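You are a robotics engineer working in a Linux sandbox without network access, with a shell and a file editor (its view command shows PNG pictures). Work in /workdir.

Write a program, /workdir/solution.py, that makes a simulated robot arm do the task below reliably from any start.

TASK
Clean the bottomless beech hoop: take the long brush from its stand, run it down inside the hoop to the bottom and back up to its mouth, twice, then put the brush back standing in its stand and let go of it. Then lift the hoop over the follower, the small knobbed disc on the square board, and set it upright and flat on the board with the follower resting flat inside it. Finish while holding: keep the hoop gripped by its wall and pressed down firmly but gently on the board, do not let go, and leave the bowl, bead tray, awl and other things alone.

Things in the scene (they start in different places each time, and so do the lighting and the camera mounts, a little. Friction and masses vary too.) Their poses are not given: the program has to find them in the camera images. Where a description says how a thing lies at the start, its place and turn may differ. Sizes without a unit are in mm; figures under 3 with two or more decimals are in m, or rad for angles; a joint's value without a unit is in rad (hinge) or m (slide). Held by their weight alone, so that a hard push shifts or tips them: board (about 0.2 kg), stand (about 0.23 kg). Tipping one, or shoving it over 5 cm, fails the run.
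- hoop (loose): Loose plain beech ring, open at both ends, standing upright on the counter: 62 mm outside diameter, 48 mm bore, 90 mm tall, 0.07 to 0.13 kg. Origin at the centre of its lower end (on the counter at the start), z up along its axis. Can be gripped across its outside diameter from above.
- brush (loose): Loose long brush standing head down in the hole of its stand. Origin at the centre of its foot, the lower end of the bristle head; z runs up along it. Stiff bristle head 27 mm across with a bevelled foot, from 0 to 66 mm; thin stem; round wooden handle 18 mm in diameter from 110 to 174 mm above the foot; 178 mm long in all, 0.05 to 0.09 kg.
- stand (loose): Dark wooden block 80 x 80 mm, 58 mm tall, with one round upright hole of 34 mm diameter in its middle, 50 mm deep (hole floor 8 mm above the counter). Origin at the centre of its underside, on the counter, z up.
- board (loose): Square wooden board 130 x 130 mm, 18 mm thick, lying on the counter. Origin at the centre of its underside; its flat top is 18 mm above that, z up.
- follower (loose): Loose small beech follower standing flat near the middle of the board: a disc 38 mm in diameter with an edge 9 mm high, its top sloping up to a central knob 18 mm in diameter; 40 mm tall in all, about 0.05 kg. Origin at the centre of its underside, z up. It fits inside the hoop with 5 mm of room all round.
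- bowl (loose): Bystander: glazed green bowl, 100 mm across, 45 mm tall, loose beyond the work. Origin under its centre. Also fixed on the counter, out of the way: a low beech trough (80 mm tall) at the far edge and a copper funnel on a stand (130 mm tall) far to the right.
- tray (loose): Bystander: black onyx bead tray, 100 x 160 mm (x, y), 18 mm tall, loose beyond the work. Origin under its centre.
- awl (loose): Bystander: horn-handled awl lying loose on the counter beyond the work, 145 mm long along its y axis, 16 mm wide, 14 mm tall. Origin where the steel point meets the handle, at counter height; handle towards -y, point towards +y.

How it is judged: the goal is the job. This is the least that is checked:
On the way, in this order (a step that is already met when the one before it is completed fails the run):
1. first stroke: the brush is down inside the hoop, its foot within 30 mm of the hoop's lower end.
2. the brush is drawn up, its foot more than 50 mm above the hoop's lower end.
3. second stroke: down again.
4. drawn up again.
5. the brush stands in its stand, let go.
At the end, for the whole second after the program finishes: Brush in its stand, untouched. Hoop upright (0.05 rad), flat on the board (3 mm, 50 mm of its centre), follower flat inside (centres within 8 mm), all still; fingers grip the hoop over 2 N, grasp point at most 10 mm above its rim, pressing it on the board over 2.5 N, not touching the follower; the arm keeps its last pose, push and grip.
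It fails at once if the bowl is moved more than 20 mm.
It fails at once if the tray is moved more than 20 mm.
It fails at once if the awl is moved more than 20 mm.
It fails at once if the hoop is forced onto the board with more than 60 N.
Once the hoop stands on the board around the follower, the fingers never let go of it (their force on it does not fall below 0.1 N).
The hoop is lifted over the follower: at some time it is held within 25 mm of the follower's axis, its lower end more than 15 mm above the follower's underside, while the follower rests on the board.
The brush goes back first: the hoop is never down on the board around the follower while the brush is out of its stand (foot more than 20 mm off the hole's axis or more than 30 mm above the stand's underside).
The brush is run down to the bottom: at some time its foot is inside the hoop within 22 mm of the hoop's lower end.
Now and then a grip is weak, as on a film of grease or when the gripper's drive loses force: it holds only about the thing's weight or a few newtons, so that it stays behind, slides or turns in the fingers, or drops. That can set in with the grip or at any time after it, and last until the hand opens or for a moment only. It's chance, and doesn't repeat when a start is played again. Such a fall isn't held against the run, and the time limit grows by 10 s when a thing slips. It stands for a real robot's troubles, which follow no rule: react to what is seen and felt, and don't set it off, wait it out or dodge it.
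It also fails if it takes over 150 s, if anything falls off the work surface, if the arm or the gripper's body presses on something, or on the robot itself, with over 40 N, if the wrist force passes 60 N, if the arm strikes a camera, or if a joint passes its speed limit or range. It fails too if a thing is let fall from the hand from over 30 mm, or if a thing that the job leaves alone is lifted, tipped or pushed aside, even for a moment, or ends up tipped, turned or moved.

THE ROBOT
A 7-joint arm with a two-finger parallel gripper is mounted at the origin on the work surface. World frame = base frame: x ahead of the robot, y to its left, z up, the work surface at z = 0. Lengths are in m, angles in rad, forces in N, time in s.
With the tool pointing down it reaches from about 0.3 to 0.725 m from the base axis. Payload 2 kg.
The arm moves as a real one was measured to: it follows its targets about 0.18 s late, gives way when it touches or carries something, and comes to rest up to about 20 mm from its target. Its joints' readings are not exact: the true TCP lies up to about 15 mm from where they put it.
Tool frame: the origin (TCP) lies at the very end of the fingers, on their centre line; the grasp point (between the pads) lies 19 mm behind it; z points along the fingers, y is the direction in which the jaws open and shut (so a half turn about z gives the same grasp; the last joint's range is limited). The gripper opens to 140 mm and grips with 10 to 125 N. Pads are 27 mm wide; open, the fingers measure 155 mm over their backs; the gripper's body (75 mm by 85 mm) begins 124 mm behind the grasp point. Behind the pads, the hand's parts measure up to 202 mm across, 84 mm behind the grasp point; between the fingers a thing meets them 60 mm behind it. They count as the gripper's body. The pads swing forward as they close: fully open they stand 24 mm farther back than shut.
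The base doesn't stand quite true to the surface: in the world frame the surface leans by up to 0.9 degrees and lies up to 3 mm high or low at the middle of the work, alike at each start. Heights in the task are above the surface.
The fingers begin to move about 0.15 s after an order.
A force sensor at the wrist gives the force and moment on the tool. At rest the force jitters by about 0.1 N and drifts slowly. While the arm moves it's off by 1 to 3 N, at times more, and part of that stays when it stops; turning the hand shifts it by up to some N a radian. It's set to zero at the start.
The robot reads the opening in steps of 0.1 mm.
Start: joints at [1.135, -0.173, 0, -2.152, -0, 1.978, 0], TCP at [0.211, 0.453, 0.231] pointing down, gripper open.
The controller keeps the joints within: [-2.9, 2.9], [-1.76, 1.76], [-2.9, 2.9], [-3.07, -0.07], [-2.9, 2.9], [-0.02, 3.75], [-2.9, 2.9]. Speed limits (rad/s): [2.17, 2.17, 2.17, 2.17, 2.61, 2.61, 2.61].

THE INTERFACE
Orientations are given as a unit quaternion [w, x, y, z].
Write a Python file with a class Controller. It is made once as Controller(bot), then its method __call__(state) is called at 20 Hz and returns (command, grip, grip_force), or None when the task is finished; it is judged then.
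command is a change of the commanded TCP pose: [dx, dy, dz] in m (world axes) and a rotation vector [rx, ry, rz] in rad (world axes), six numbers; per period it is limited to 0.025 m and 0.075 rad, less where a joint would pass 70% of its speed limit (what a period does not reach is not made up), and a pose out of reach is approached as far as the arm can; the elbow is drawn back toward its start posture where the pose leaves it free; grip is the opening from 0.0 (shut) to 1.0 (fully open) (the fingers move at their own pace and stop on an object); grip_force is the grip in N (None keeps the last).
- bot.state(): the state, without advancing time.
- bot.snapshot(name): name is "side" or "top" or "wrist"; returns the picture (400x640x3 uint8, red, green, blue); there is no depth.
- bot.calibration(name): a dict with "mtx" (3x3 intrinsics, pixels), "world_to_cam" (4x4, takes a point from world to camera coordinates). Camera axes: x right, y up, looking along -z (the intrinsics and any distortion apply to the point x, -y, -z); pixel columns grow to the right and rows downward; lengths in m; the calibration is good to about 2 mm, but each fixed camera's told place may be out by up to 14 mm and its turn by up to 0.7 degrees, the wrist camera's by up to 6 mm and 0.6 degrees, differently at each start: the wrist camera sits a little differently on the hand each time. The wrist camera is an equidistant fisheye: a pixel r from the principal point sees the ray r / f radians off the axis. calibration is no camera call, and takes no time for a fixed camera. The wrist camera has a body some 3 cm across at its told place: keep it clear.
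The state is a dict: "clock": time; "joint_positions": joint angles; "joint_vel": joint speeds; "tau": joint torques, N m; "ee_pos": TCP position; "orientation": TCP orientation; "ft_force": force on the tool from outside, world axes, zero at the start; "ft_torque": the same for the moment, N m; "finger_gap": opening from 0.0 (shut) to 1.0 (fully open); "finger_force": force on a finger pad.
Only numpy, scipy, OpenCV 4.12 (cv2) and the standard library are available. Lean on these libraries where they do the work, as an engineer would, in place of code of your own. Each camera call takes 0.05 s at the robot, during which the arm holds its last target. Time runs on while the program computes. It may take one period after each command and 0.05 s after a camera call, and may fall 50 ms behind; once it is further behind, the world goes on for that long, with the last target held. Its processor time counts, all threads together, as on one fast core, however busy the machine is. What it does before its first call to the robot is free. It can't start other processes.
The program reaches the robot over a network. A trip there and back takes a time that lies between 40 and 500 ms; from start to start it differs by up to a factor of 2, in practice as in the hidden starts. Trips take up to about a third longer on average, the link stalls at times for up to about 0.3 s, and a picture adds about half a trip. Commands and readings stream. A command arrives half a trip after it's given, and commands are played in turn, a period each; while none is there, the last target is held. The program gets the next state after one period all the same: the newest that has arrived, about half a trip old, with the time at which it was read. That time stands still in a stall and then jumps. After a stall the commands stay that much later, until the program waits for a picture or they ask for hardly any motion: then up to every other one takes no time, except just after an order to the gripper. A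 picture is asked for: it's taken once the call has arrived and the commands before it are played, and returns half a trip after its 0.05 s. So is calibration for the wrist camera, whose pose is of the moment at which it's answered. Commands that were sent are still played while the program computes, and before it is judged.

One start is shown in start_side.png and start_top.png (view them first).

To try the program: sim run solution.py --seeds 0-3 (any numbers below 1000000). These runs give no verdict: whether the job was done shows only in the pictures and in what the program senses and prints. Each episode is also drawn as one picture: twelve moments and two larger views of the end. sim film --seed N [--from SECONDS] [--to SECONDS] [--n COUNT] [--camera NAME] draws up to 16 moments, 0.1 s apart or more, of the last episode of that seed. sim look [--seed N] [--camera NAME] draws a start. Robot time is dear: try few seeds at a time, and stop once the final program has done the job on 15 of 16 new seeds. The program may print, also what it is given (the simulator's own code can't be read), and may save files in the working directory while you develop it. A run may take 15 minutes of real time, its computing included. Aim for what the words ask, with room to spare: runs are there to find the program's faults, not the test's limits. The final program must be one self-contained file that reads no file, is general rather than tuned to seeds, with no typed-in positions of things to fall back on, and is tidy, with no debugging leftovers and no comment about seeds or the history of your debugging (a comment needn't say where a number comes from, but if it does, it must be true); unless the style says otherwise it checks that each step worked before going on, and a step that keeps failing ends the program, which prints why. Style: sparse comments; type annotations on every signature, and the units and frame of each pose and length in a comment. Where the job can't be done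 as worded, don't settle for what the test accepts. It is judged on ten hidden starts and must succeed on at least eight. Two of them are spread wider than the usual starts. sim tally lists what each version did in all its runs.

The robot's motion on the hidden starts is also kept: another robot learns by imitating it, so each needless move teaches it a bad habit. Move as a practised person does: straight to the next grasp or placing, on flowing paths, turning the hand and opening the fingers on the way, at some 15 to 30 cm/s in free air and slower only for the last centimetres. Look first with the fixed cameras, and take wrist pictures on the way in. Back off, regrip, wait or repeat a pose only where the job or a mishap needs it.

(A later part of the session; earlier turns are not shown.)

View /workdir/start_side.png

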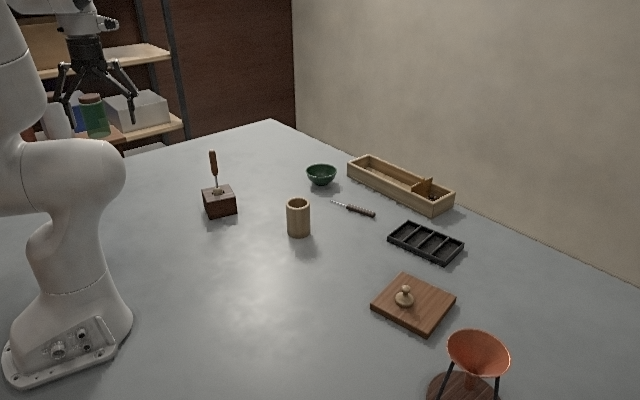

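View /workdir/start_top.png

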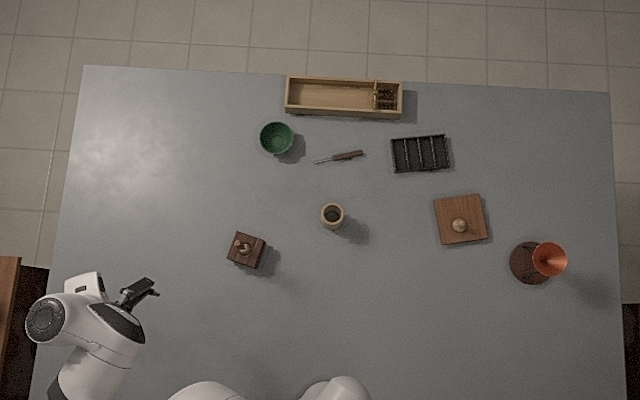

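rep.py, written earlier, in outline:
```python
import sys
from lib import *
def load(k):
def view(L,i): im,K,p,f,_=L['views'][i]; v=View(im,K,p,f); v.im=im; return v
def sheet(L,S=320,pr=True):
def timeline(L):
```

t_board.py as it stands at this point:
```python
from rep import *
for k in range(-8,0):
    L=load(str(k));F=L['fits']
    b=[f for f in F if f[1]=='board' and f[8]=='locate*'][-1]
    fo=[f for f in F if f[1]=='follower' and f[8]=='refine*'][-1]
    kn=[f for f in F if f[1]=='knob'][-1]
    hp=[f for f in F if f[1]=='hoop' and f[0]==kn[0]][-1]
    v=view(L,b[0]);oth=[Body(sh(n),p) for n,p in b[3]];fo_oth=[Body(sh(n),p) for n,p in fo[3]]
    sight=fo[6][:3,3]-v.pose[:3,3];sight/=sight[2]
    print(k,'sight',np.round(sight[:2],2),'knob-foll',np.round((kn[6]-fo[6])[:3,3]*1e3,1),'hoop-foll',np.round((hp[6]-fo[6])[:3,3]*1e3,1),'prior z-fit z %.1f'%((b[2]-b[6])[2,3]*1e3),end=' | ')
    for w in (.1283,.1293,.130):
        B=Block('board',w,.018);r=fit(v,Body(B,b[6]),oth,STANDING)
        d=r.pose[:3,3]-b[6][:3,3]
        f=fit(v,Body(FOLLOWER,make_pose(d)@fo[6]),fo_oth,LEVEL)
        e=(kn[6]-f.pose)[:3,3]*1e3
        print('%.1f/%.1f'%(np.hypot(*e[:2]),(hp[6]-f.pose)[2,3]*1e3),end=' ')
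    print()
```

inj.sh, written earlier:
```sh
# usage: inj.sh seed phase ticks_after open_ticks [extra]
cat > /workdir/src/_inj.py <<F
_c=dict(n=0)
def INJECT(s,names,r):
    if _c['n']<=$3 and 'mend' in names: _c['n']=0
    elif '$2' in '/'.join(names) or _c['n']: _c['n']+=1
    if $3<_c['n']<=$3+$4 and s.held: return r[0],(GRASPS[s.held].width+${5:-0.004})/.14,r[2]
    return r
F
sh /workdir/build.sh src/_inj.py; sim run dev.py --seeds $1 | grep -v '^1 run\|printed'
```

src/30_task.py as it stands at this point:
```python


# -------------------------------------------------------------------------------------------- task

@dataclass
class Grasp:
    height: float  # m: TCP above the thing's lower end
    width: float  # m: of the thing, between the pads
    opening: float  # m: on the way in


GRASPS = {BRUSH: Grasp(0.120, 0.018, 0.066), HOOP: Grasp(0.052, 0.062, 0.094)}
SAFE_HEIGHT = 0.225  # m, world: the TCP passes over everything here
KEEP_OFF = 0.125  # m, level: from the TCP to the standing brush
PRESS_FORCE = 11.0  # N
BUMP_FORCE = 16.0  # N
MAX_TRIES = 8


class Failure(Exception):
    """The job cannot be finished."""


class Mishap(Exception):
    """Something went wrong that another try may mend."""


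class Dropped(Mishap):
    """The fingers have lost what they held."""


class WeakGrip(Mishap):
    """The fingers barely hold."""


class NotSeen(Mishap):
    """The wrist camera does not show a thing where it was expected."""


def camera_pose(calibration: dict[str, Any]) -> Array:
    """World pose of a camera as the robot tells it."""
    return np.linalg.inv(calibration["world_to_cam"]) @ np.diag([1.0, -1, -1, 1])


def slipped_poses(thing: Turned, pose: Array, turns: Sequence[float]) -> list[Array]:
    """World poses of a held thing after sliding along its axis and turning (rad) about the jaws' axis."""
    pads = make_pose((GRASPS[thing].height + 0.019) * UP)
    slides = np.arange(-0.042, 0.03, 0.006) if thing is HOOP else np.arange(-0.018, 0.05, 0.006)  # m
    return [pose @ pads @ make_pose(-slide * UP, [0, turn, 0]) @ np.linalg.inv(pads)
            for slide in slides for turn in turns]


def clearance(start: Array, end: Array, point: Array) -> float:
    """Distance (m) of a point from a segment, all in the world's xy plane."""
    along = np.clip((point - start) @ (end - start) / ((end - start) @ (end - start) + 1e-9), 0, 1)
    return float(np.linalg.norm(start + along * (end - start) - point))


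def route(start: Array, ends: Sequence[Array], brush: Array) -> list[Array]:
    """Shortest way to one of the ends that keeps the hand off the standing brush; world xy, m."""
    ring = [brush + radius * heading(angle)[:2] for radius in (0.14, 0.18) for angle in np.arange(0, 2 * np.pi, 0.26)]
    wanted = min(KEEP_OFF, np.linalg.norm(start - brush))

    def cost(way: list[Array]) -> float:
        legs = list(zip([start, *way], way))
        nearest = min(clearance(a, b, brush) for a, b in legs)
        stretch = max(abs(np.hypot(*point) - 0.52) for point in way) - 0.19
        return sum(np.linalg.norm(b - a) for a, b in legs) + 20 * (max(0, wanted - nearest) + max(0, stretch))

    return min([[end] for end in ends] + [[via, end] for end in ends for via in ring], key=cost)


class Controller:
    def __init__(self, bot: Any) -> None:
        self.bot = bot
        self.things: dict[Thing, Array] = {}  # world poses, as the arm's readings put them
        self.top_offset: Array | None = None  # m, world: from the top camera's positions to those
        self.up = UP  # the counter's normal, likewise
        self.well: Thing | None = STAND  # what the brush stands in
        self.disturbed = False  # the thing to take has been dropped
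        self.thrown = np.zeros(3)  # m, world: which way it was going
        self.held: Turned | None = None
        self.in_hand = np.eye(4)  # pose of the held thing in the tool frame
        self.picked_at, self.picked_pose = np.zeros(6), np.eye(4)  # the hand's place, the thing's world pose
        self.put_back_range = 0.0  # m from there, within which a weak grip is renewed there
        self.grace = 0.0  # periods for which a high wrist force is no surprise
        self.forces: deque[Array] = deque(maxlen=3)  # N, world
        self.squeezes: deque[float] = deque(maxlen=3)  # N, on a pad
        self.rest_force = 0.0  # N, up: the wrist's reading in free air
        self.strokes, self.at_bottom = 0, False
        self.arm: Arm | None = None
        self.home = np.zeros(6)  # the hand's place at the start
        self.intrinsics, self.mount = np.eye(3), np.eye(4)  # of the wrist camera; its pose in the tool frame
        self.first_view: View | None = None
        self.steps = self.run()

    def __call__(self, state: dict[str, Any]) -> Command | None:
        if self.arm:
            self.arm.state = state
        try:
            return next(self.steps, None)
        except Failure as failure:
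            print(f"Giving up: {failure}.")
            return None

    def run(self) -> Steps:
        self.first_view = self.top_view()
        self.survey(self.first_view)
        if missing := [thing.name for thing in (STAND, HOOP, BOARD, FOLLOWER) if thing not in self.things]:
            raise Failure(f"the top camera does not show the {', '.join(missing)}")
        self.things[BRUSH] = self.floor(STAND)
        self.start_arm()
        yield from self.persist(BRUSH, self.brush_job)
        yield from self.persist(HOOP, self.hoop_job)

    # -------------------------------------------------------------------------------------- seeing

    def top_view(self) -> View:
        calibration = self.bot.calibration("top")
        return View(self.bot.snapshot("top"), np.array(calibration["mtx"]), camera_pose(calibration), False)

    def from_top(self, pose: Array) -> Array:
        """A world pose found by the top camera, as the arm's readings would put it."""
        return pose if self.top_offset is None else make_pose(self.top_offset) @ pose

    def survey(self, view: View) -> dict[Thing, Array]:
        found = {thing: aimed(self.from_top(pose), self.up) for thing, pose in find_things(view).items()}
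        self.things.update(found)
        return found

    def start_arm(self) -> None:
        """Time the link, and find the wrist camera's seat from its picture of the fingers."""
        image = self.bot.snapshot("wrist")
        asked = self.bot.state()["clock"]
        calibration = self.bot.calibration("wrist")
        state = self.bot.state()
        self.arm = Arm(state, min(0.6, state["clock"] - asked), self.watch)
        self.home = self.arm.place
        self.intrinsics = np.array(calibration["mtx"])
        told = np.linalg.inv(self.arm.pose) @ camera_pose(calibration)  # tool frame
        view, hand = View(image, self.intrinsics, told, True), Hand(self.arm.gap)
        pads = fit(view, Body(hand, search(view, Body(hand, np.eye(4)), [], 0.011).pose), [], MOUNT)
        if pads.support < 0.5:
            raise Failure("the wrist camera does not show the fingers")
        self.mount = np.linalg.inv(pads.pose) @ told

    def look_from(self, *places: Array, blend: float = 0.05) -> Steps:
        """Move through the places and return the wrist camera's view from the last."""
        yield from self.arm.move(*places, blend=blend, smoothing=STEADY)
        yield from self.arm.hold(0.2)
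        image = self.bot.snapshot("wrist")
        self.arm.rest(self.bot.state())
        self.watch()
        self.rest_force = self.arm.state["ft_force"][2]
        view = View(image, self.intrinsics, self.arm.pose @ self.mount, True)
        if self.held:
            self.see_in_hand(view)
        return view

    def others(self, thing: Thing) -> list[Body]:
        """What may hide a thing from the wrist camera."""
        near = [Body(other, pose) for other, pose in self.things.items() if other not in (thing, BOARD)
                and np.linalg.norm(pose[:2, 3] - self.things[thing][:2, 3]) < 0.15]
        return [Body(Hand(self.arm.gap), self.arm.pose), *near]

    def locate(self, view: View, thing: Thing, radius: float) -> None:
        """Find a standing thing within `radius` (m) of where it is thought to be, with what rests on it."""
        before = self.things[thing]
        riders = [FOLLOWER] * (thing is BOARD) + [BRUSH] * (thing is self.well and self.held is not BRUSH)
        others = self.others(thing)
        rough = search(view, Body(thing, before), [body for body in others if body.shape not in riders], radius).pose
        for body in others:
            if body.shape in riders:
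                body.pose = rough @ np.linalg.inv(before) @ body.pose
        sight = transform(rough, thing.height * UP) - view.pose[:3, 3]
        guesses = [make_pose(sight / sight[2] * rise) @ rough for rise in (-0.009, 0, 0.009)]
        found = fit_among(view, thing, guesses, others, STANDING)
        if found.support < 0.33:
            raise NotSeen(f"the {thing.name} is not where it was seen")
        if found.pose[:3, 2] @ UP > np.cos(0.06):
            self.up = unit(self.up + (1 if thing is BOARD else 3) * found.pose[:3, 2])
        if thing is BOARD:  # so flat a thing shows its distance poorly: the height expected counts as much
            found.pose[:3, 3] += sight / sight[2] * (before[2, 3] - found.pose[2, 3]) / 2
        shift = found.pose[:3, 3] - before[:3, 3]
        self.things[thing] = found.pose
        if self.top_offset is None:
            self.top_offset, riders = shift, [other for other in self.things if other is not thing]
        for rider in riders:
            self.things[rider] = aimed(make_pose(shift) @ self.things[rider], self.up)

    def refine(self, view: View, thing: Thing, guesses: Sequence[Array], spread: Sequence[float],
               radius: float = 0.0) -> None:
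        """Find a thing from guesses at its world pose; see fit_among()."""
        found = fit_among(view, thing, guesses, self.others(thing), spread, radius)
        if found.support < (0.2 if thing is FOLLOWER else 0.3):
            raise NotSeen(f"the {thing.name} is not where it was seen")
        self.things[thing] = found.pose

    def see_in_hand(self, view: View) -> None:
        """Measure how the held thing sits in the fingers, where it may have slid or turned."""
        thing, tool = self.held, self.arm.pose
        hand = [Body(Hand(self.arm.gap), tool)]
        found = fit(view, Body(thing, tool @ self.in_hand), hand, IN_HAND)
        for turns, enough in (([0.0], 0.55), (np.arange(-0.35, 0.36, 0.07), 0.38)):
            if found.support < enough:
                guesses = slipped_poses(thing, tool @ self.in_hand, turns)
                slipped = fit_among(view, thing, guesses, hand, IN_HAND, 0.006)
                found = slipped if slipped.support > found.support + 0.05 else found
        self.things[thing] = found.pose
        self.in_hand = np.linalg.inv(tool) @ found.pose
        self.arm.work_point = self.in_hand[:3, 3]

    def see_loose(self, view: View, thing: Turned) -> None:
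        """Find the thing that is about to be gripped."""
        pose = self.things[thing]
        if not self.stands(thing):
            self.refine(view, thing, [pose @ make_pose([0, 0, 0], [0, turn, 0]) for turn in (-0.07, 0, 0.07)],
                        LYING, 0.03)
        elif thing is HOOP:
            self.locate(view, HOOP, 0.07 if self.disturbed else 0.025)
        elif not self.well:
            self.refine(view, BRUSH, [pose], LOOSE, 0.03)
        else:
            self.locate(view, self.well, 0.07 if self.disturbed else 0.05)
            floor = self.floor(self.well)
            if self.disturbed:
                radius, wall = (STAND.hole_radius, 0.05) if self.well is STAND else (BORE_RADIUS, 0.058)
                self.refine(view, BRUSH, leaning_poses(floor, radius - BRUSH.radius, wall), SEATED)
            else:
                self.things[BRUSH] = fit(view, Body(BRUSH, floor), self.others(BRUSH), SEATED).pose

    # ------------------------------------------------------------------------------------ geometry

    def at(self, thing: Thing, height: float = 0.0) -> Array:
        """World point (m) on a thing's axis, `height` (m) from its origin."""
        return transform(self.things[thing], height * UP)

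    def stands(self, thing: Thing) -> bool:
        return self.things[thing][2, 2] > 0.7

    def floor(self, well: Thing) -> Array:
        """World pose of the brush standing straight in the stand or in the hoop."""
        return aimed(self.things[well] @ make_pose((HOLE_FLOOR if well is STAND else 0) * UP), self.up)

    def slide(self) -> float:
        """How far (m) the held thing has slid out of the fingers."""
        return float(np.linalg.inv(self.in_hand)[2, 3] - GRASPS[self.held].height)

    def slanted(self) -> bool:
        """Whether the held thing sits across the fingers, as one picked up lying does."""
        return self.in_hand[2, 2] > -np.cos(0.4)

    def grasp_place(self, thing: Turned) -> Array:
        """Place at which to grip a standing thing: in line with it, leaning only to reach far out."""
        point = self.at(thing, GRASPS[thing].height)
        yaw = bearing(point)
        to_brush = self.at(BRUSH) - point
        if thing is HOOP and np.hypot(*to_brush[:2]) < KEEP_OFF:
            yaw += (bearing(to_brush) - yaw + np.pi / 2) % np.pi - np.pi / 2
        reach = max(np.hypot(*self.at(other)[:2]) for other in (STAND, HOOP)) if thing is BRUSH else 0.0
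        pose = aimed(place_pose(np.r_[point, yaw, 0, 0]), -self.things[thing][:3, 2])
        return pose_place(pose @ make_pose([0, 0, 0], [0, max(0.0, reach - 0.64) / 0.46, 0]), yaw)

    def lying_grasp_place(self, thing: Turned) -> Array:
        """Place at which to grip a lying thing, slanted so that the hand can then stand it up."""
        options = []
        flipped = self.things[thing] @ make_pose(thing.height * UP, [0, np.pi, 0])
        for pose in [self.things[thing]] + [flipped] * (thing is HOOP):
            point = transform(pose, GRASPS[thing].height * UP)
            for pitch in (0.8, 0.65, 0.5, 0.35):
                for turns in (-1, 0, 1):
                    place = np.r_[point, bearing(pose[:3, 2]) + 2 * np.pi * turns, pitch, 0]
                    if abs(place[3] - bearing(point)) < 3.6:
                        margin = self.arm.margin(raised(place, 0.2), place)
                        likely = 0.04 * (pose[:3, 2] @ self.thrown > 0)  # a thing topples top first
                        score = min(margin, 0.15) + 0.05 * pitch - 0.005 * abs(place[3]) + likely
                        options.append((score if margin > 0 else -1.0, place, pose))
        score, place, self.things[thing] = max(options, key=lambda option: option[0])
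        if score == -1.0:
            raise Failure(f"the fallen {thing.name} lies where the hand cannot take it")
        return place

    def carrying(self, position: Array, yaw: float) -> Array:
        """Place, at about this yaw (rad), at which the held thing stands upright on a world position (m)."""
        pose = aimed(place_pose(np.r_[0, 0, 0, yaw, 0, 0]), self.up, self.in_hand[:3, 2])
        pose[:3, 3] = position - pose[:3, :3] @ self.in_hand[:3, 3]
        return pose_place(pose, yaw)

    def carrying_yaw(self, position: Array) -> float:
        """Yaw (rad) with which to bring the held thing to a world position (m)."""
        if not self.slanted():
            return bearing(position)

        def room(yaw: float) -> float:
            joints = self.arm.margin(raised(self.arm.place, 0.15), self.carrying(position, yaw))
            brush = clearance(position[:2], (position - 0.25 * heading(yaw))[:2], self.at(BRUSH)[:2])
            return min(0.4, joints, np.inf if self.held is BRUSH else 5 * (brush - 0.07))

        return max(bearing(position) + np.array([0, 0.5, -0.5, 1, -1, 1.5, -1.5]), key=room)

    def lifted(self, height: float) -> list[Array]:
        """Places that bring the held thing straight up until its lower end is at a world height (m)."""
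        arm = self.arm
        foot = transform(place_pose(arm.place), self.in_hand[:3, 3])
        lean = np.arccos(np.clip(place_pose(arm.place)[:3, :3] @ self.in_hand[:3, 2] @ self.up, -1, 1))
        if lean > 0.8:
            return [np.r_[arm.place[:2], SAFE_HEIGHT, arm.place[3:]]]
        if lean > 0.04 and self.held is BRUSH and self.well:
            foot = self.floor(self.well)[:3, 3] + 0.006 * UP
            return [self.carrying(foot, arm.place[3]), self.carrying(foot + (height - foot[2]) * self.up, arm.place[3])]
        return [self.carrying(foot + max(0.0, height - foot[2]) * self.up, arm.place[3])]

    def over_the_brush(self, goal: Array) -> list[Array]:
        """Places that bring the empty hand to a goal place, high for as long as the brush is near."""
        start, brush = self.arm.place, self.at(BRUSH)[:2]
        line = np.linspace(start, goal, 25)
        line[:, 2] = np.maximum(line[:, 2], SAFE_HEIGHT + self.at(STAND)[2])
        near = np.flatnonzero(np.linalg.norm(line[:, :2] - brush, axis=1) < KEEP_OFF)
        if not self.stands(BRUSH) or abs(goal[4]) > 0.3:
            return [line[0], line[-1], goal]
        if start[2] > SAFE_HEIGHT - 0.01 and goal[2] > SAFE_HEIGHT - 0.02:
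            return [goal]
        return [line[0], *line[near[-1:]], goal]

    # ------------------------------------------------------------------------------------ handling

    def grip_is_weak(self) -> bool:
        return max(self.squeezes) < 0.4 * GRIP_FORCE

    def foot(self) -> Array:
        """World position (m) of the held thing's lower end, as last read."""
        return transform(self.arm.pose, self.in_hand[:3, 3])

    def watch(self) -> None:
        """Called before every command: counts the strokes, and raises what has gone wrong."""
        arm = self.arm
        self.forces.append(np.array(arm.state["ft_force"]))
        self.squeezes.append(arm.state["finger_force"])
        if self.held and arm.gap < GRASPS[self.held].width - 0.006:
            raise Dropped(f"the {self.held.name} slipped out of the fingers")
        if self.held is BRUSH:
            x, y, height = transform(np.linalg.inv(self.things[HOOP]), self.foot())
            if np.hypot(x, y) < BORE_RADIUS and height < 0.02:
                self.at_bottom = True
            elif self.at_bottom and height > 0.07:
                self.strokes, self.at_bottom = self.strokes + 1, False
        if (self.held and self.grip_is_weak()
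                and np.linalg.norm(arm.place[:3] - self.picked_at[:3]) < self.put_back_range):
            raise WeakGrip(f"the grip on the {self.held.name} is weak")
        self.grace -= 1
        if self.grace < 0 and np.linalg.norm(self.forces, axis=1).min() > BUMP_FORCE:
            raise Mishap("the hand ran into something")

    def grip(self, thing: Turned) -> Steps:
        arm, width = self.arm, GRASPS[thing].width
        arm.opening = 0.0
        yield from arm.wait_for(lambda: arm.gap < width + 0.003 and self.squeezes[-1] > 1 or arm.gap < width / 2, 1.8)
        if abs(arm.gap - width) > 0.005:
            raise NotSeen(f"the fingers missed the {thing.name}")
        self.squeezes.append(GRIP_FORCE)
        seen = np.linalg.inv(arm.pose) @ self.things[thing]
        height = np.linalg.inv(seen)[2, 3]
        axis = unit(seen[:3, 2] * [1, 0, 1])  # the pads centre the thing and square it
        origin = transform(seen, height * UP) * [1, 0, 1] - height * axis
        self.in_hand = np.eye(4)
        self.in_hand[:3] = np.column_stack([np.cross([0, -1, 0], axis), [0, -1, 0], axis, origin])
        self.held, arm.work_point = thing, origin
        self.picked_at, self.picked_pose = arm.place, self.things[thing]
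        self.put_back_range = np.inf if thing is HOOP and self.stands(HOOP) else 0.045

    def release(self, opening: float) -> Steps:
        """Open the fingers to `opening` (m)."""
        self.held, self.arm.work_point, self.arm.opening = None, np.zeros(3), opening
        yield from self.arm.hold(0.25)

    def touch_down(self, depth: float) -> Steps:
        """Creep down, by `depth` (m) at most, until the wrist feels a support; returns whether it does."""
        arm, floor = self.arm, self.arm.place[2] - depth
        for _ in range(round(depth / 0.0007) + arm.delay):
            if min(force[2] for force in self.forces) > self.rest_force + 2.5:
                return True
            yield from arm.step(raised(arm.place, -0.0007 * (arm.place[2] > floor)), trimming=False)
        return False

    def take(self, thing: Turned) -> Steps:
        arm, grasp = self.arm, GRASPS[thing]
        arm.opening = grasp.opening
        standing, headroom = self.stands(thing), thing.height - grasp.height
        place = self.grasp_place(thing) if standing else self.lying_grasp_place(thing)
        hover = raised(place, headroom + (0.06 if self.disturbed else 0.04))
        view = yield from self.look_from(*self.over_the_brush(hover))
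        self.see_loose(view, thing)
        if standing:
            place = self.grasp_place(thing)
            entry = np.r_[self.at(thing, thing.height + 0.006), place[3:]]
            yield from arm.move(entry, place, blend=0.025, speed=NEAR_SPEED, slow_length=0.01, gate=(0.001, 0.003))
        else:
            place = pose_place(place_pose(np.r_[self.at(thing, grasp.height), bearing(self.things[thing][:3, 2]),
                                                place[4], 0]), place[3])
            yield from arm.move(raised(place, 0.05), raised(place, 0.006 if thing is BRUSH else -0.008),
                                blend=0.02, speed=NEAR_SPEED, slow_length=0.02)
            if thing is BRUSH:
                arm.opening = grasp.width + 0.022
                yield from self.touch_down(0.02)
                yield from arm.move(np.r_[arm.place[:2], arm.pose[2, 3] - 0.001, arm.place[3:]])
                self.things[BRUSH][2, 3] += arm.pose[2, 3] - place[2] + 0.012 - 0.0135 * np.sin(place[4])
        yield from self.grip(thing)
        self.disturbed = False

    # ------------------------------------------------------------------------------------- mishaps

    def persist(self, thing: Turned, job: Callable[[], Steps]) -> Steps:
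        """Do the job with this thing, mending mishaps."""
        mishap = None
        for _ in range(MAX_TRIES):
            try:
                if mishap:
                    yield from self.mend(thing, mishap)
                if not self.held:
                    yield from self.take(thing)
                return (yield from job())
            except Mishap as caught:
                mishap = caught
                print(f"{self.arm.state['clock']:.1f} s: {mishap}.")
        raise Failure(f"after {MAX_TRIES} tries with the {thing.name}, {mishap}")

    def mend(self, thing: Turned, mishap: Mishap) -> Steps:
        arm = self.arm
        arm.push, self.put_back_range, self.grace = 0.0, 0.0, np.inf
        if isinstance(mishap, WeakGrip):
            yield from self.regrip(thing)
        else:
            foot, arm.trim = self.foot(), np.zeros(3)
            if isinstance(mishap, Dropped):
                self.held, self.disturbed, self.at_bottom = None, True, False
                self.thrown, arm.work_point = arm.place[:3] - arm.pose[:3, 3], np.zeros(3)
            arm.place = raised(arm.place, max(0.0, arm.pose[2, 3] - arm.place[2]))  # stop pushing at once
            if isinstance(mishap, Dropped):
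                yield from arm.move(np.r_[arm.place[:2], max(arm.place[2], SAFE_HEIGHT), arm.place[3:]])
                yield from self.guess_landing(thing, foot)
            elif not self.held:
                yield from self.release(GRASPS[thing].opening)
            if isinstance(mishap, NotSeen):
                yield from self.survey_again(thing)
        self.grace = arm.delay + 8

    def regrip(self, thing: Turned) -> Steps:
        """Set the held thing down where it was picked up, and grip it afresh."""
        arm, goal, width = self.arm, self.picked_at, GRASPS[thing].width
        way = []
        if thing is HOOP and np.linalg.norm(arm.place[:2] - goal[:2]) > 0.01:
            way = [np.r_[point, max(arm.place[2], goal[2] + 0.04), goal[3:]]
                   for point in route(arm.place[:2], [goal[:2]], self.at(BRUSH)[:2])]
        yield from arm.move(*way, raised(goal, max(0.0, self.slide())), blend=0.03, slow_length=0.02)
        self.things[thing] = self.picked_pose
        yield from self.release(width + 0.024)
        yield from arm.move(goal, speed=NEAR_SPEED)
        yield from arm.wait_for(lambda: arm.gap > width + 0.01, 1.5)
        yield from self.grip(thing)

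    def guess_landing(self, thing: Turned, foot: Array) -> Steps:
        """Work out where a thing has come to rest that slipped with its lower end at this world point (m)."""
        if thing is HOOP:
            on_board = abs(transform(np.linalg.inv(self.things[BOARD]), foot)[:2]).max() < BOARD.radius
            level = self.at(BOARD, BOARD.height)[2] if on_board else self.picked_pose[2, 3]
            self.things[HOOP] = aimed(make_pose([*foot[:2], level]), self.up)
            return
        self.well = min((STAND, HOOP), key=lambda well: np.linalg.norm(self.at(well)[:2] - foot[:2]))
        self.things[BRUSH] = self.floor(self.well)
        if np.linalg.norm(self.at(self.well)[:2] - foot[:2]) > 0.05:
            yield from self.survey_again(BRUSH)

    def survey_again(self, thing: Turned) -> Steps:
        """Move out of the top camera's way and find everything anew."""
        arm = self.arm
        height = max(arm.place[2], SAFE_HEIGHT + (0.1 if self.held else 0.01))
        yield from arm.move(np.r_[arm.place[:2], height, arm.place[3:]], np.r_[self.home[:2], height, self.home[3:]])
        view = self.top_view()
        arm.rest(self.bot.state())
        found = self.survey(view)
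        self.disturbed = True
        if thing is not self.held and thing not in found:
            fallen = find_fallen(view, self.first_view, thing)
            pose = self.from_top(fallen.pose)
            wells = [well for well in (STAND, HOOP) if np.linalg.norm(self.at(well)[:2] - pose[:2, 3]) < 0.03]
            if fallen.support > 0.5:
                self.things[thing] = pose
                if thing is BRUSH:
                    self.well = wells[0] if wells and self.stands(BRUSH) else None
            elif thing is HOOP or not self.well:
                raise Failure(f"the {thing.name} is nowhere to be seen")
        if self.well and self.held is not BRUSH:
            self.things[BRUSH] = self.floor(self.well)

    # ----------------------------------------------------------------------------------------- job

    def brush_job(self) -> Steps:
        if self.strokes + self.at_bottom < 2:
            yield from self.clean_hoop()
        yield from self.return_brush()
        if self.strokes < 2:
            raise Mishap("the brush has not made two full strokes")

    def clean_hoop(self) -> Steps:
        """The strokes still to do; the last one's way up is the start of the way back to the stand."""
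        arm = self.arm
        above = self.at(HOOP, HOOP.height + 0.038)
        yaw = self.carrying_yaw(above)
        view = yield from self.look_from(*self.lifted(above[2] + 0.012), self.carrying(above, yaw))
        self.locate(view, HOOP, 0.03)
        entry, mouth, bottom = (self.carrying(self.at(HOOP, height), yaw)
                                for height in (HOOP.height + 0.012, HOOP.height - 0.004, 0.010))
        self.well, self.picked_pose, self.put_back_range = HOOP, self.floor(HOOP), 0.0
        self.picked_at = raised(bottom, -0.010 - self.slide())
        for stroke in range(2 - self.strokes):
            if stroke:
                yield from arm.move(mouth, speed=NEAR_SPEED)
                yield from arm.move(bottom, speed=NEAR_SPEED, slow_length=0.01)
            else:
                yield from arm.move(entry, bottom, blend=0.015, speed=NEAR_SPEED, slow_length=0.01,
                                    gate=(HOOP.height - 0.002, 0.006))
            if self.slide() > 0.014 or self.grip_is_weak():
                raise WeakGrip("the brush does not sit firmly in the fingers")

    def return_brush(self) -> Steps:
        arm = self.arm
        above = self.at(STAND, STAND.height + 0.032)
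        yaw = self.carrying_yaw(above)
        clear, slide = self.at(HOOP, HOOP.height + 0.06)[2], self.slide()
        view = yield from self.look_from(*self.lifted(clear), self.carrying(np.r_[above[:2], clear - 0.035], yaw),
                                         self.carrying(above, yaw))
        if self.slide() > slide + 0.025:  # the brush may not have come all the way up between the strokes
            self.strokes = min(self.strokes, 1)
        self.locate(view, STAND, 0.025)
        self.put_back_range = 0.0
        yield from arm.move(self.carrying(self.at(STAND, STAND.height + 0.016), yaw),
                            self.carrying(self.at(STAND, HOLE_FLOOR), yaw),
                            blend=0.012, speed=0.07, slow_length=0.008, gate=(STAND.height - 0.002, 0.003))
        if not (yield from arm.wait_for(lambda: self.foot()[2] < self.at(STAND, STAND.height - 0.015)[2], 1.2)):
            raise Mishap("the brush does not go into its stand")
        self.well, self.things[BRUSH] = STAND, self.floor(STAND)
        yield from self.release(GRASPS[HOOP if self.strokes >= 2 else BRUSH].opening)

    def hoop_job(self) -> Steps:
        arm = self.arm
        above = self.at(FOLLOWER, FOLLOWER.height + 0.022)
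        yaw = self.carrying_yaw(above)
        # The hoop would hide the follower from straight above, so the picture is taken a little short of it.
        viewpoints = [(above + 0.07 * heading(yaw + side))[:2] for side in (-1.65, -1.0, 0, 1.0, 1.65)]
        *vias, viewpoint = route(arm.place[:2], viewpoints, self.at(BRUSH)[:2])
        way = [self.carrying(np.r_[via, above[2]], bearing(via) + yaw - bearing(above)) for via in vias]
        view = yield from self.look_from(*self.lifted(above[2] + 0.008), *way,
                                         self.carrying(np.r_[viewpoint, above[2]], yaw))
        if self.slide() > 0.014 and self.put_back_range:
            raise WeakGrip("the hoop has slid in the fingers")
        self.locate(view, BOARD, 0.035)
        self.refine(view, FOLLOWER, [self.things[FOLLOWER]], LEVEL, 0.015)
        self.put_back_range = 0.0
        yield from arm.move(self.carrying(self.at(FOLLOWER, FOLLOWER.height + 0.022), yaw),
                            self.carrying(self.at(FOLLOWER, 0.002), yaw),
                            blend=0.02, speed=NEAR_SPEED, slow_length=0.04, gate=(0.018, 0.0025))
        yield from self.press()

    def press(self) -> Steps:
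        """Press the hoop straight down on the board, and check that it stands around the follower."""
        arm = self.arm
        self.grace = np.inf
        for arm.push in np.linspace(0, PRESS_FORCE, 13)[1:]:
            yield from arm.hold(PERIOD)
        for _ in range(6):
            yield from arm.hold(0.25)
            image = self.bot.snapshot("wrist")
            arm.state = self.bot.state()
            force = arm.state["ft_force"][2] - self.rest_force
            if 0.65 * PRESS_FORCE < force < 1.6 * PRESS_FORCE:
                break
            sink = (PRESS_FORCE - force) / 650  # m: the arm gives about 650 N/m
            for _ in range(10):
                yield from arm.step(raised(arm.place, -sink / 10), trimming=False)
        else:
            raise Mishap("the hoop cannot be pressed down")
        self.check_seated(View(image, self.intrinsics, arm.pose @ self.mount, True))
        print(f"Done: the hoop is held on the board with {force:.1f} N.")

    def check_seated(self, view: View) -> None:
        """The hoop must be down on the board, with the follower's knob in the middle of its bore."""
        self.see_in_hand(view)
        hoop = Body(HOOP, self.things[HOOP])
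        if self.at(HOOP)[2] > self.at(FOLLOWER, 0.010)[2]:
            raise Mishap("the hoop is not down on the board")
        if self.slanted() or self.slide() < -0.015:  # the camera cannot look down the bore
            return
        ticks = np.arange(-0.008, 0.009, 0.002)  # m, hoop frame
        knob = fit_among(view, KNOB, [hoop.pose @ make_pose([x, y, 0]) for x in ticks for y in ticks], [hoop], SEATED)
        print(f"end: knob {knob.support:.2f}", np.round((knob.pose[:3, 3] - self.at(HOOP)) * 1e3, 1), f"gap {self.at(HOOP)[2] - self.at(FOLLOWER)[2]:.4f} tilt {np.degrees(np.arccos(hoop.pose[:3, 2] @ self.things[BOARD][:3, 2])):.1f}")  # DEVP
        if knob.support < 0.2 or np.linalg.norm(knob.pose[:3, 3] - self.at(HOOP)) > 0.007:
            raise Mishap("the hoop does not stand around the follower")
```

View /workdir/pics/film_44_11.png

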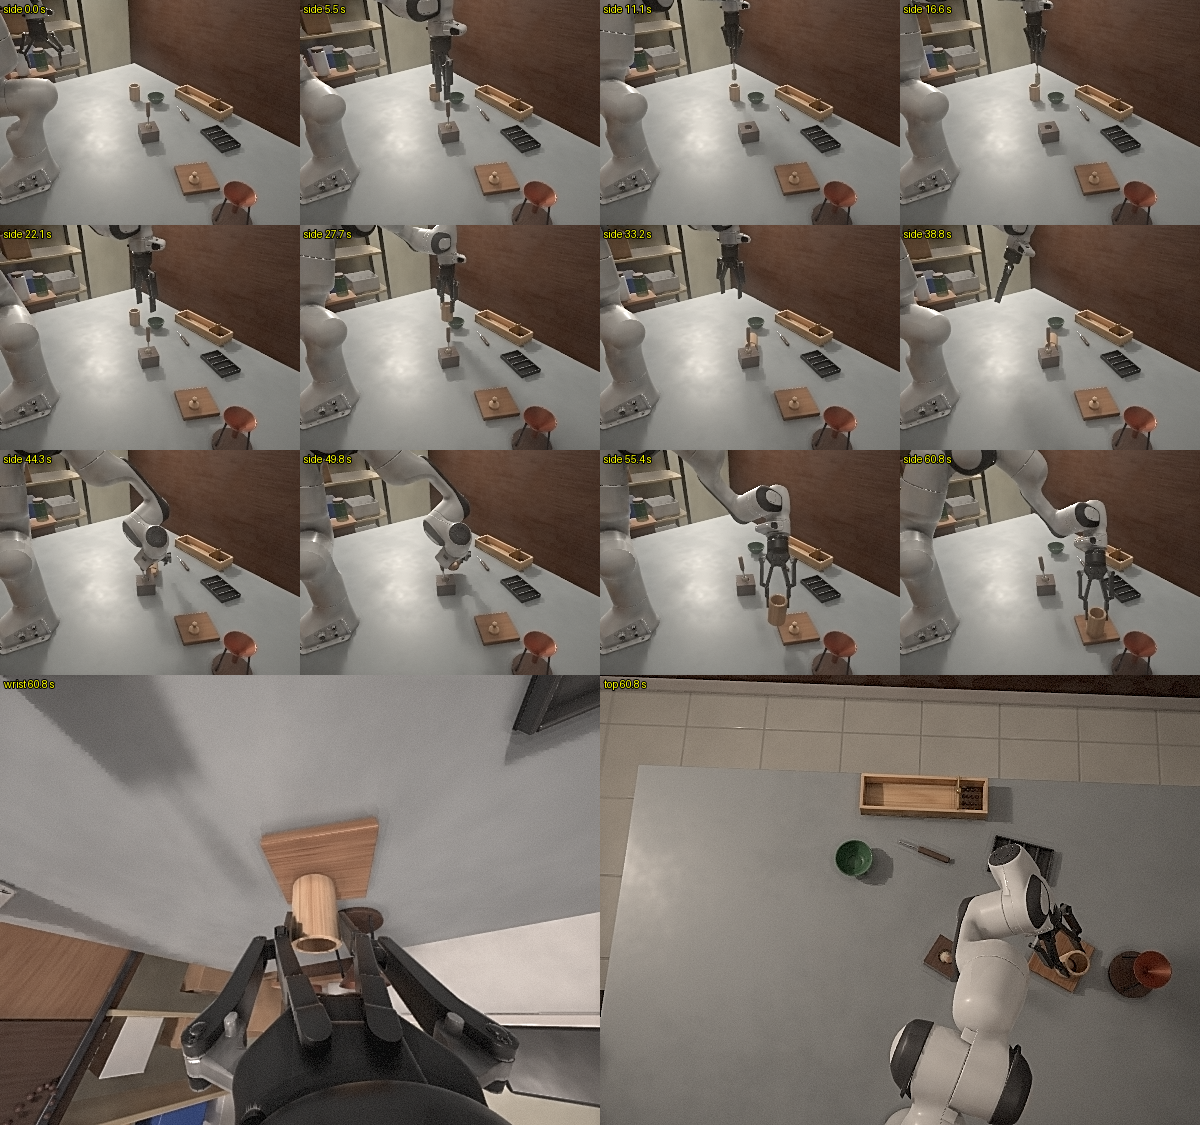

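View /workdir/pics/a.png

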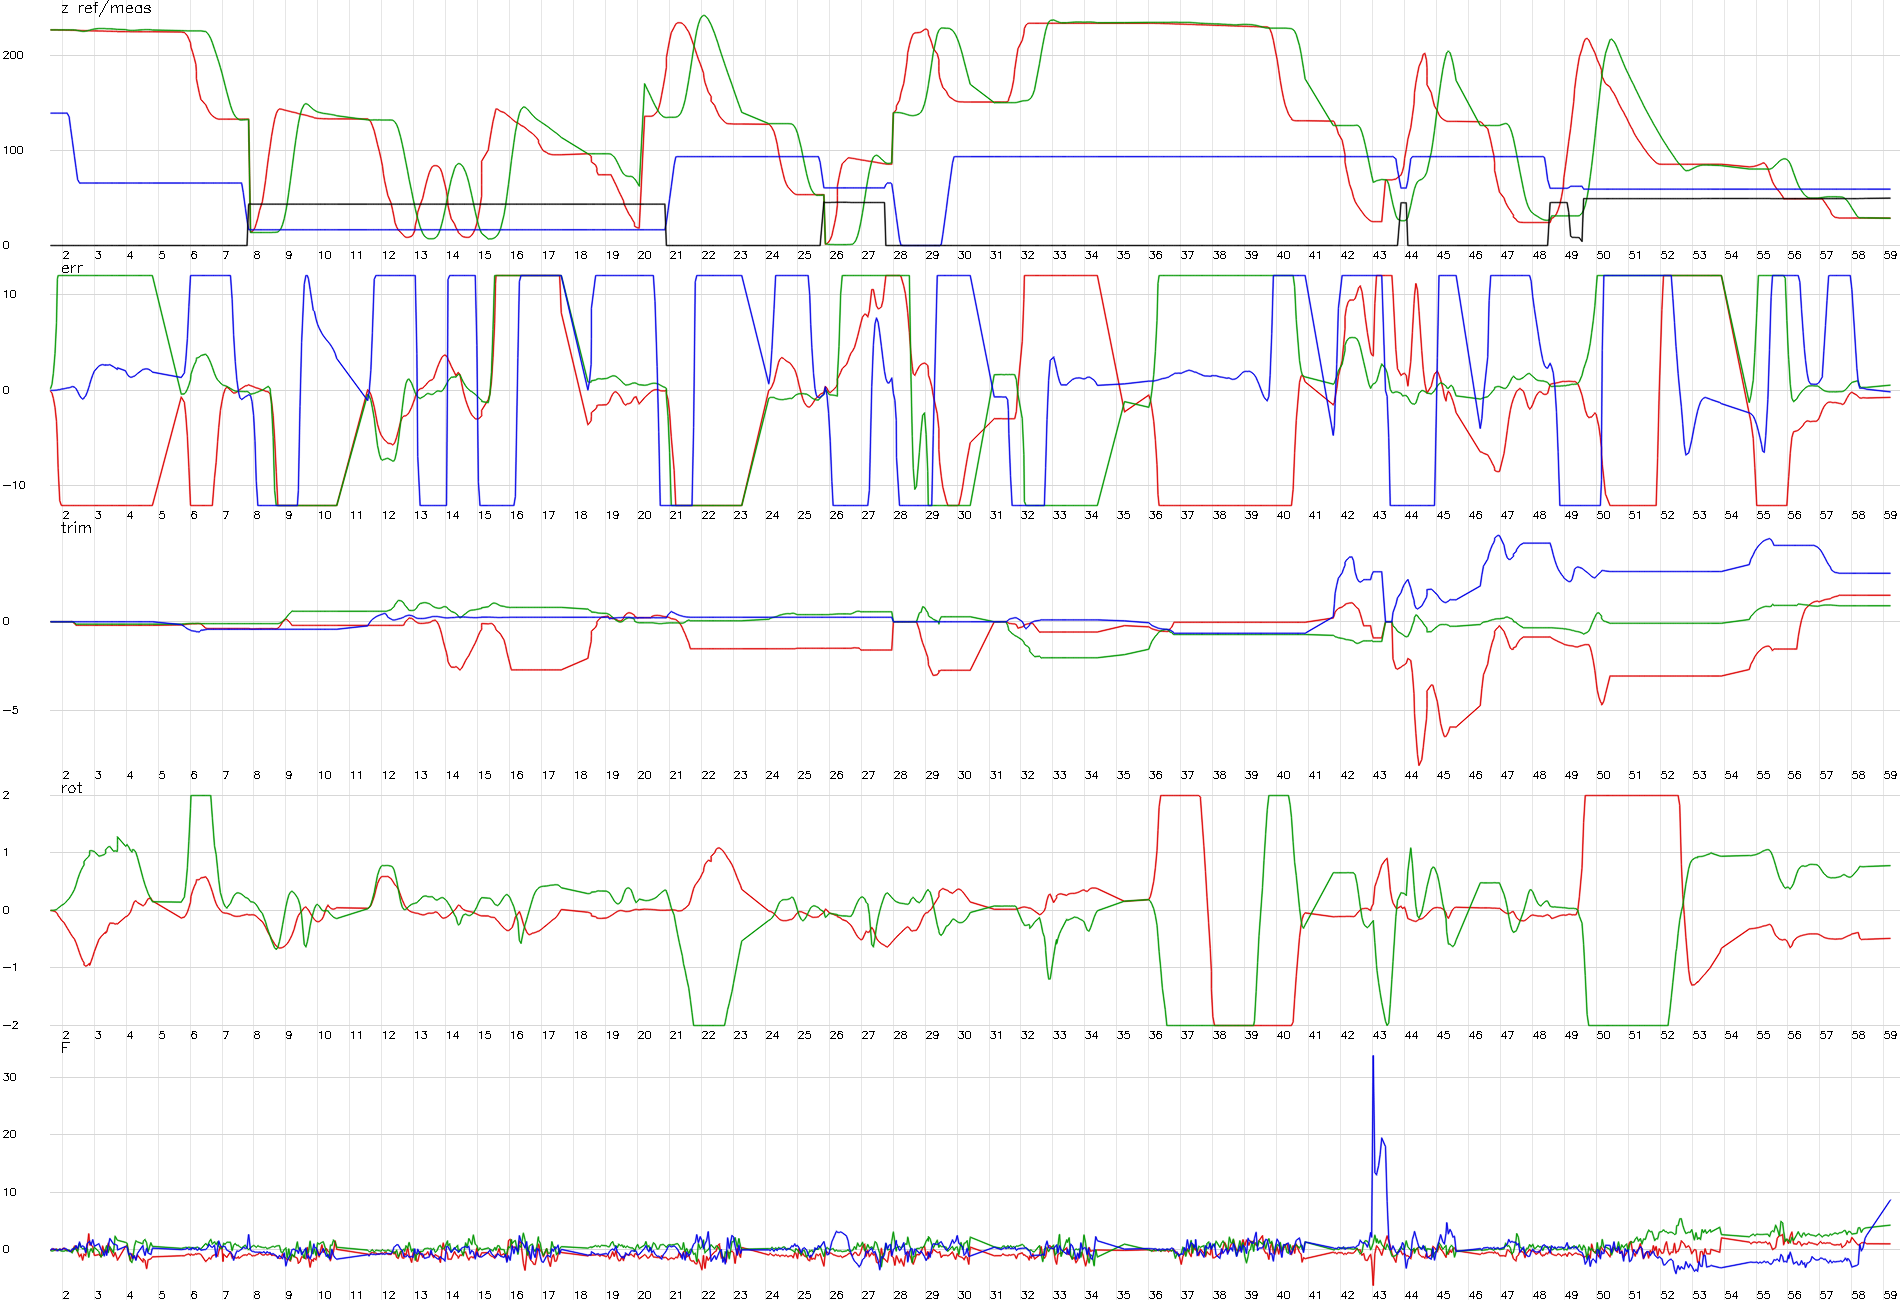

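```bash
cd /workdir && python3 - <<'E'
def sub(f,a,b):
    s=open(f).read(); assert s.count(a)==1,(a,s.count(a)); open(f,'w').write(s.replace(a,b))
T='src/30_task.py'
sub(T,'''                        score = min(margin, 0.15) + 0.05 * pitch - 0.005 * abs(place[3]) + likely
''','''                        wrist = point - 0.16 * np.tan(pitch) * unit(place_pose(place)[:3, 2] * [1, 1, 0])
                        room = clearance(point[:2], wrist[:2], self.at(BRUSH)[:2]) if thing is HOOP else KEEP_OFF
                        score = (min(margin, 0.15) + 0.05 * pitch - 0.005 * abs(place[3]) + likely
                                 + 0.6 * min(room, KEEP_OFF))
''')
E
sh inj.sh 11 hoop_job/look_from 24 4; sh inj.sh 10 clean_hoop/look_from 30 4; python3 rep.py -2 -1 | grep -v '^ v'
```

```text
seed 11: ran (53.72 s, 0.6 s of it while the program computed)
  peaks (forces smoothed over 0.04 s; joint_speed as a share of its limit): {'wrist_N': 13.39, 'joint_speed': 0.54}
    27.9 s: the grip on the hoop is weak.
    28.1 s: the hoop slipped out of the fingers.
    31.2 s: the hoop is not where it was seen.
    Done: the hoop is held on the board with 13.9 N.
    log 2755.770
seed 11 drawn, picture: /workdir/pics/film_45_11.png
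seed 10: ran (54.84 s, 1.62 s of it while the program computed)
  peaks (forces smoothed over 0.04 s; joint_speed as a share of its limit): {'wrist_N': 11.45, 'joint_speed': 0.71}
    9.2 s: the brush slipped out of the fingers.
    end: knob 0.33 [-2.9  3.3 -0.2] gap 0.0030 tilt 1.1
    Done: the hoop is held on the board with 12.2 N.
    log 2842.851
seed 10 drawn, picture: /workdir/pics/film_46_10.png
1.6 take/look_from | 5.7 take | 6.8 take/wait_for | 6.8 take | 6.9 take/grip/wait_for | 7.9 clean_hoop/look_from | 11.5 clean_hoop | 14.8 return_brush/look_from | 18.4 return_brush | 18.8 return_brush/wait_for | 19.2 return_brush | 20.3 return_brush/wait_for | 20.3 return_brush/release | 20.6 take/look_from | 24.1 take | 25.1 take/grip/wait_for | 25.9 hoop_job/look_from | 27.9 mend/regrip | 28.1 mend | 28.9 take/look_from | 31.2 mend/release | 31.6 mend/survey_again | 35.2 take/look_from | 40.3 take | 41.6 take/grip/wait_for | 42.5 hoop_job/look_from | 48.9 hoop_job | 50.7 hoop_job/press | 52.2 
cpu [0.13, 0.06, 0.07, 0.04, 0.06, 0.06, 0.78, 0.06, 0.19, 0.08] delay 13
1.3 take/look_from | 4.7 take | 5.8 take/grip/wait_for | 6.8 clean_hoop/look_from | 9.2 mend | 9.4 mend/guess_landing/survey_again | 13.4 take/look_from | 20.1 take | 21.5 take/touch_down | 23.4 take | 23.9 take/grip/wait_for | 24.6 clean_hoop/look_from | 29.4 clean_hoop | 32.8 return_brush/look_from | 37.8 return_brush | 38.4 return_brush/wait_for | 38.7 return_brush | 39.7 return_brush/release | 39.9 take/look_from | 44.5 take | 45.3 take/wait_for | 45.5 take | 45.6 take/grip/wait_for | 46.4 hoop_job/look_from | 49.8 hoop_job | 51.0 hoop_job/wait_for | 51.1 hoop_job | 51.6 hoop_job/press | 53.3 
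cpu [0.12, 0.04, 1.4, 0.07, 0.15, 0.54, 0.22, 0.06, 0.05, 0.06, 0.13] delay 13
```

View /workdir/pics/film_45_11.png

View /workdir/pics/film_46_10.png

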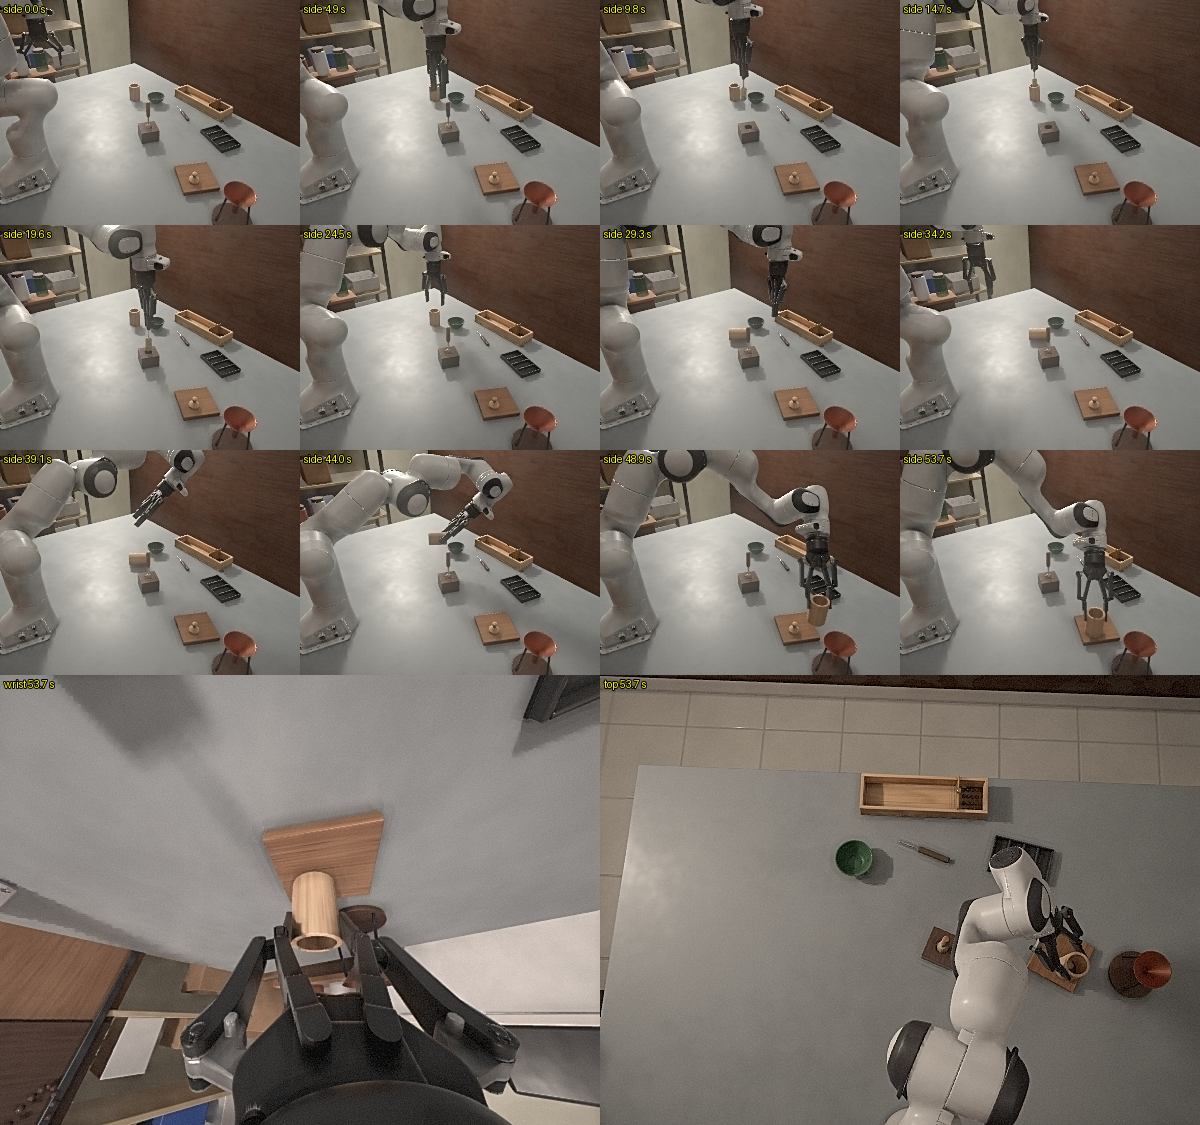

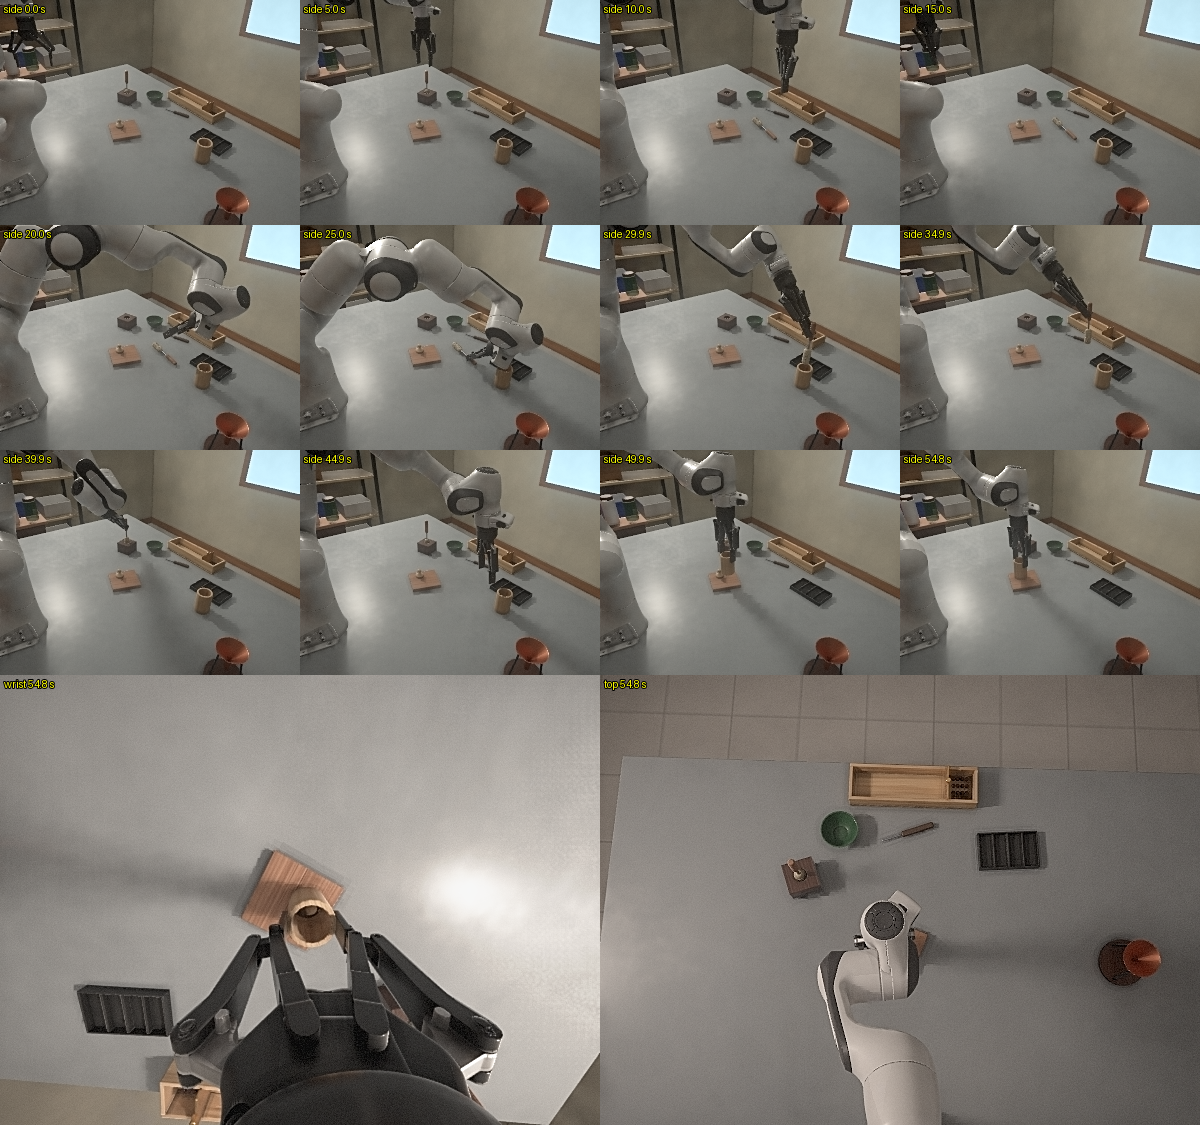

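```bash
cd /workdir && cat > t_board.py <<'E'
import sys
from rep import *
for k in sys.argv[1:]:
    L=load(str(k));F=L['fits'];g=L['log']
    fo=[f for f in F if f[1]=='follower' and f[8]=='refine*'][-1]
    kn=[f for f in F if f[1]=='knob']
    if not kn: continue
    kn=kn[-1]
    hp=[f for f in F if f[1]=='hoop' and f[0]==kn[0]][-1]
    v=view(L,fo[0]);T=pose(g[-1]['st'])[:3,:3]
    sight=fo[6][:3,3]-v.pose[:3,3];sight/=sight[2]
    r=lambda x:np.round((T.T@x)[:2]*1e3,1)
    i=[j for j,l in enumerate(g) if 'press' in l['names']]
    foot=lambda l:transform(pose(l['st']),g[i[0]]['wp'])-fo[6][:3,3]
    d=g[0]['delay']
    print(k,'sight',r(sight)/1e3,'knob-hoop',r((kn[6]-hp[6])[:3,3]),'| knob-foll',r((kn[6]-fo[6])[:3,3]),'inhand chg',r((hp[6]-hp[2])[:3,3]),'foot at press start',r(foot(g[i[0]])),'+d',r(foot(g[min(i[0]+d-3,i[-1])])),'end',r(foot(g[-1])),'z %.1f'%(foot(g[-1])[2]*1e3))
E
python3 t_board.py -11 -10 -9 -8 -7 -6 -5 -4 -1
```

```text
-11 sight [-0.2505 -0.1652] knob-hoop [3.2 0.5] | knob-foll [-1.5  0.1] inhand chg [0.1 0. ] foot at press start [-2.6 -1.3] +d [-1.5 -0.8] end [-4.8 -0.4] z -3.2
-10 sight [-0.2926 -0.1786] knob-hoop [3.6 2.2] | knob-foll [0.1 1.1] inhand chg [1.5 0. ] foot at press start [-0.9  0.4] +d [-0.6 -0.8] end [-5.1 -1.2] z -8.7
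-9 sight [-0.2821 -0.1307] knob-hoop [1.5 2. ] | knob-foll [-3.9  1.4] inhand chg [ 0.1 -0.2] foot at press start [-2.1 -0.6] +d [-1.7 -0.6] end [-5.5 -0.5] z -4.4
-8 sight [-0.2548 -0.1389] knob-hoop [1.5 3.7] | knob-foll [-3.2  2.9] inhand chg [-0.5 -0.1] foot at press start [-0.8 -0.5] +d [-0.4 -0.6] end [-4.2 -0.8] z -5.4
-7 sight [-0.2414 -0.1906] knob-hoop [2.2 2.6] | knob-foll [-3.8  1.5] inhand chg [-0.3  0.3] foot at press start [-2.9  2.5] +d [-2.2 -0.5] end [-5.7 -1.5] z -4.9
-6 sight [-0.234   0.2221] knob-hoop [ 0.6 -1.2] | knob-foll [-1.9 -0.3] inhand chg [ 0.1 -0. ] foot at press start [-3.1 -2. ] +d [-2.7  0.9] end [-2.6  1. ] z 5.0
-5 sight [-0.2517 -0.1588] knob-hoop [0.7 3.1] | knob-foll [-5.  1.] inhand chg [-0.3 -0.2] foot at press start [-1.8  1.8] +d [-0.9 -0.3] end [-5.4 -1.9] z -6.8
-4 sight [-0.3131  0.3036] knob-hoop [-1.4 -3.5] | knob-foll [-2.9 -2.4] inhand chg [-0.1  0. ] foot at press start [-1.6  1.3] +d [-1.1  1.1] end [-1.4  1.1] z 1.5
-1 sight [-0.2431  0.2114] knob-hoop [-2.3 -3.7] | knob-foll [-1.1 -2. ] inhand chg [ 0.7 -0. ] foot at press start [1.  1.3] +d [0.9 1.7] end [0.5 1.8] z 4.0
```

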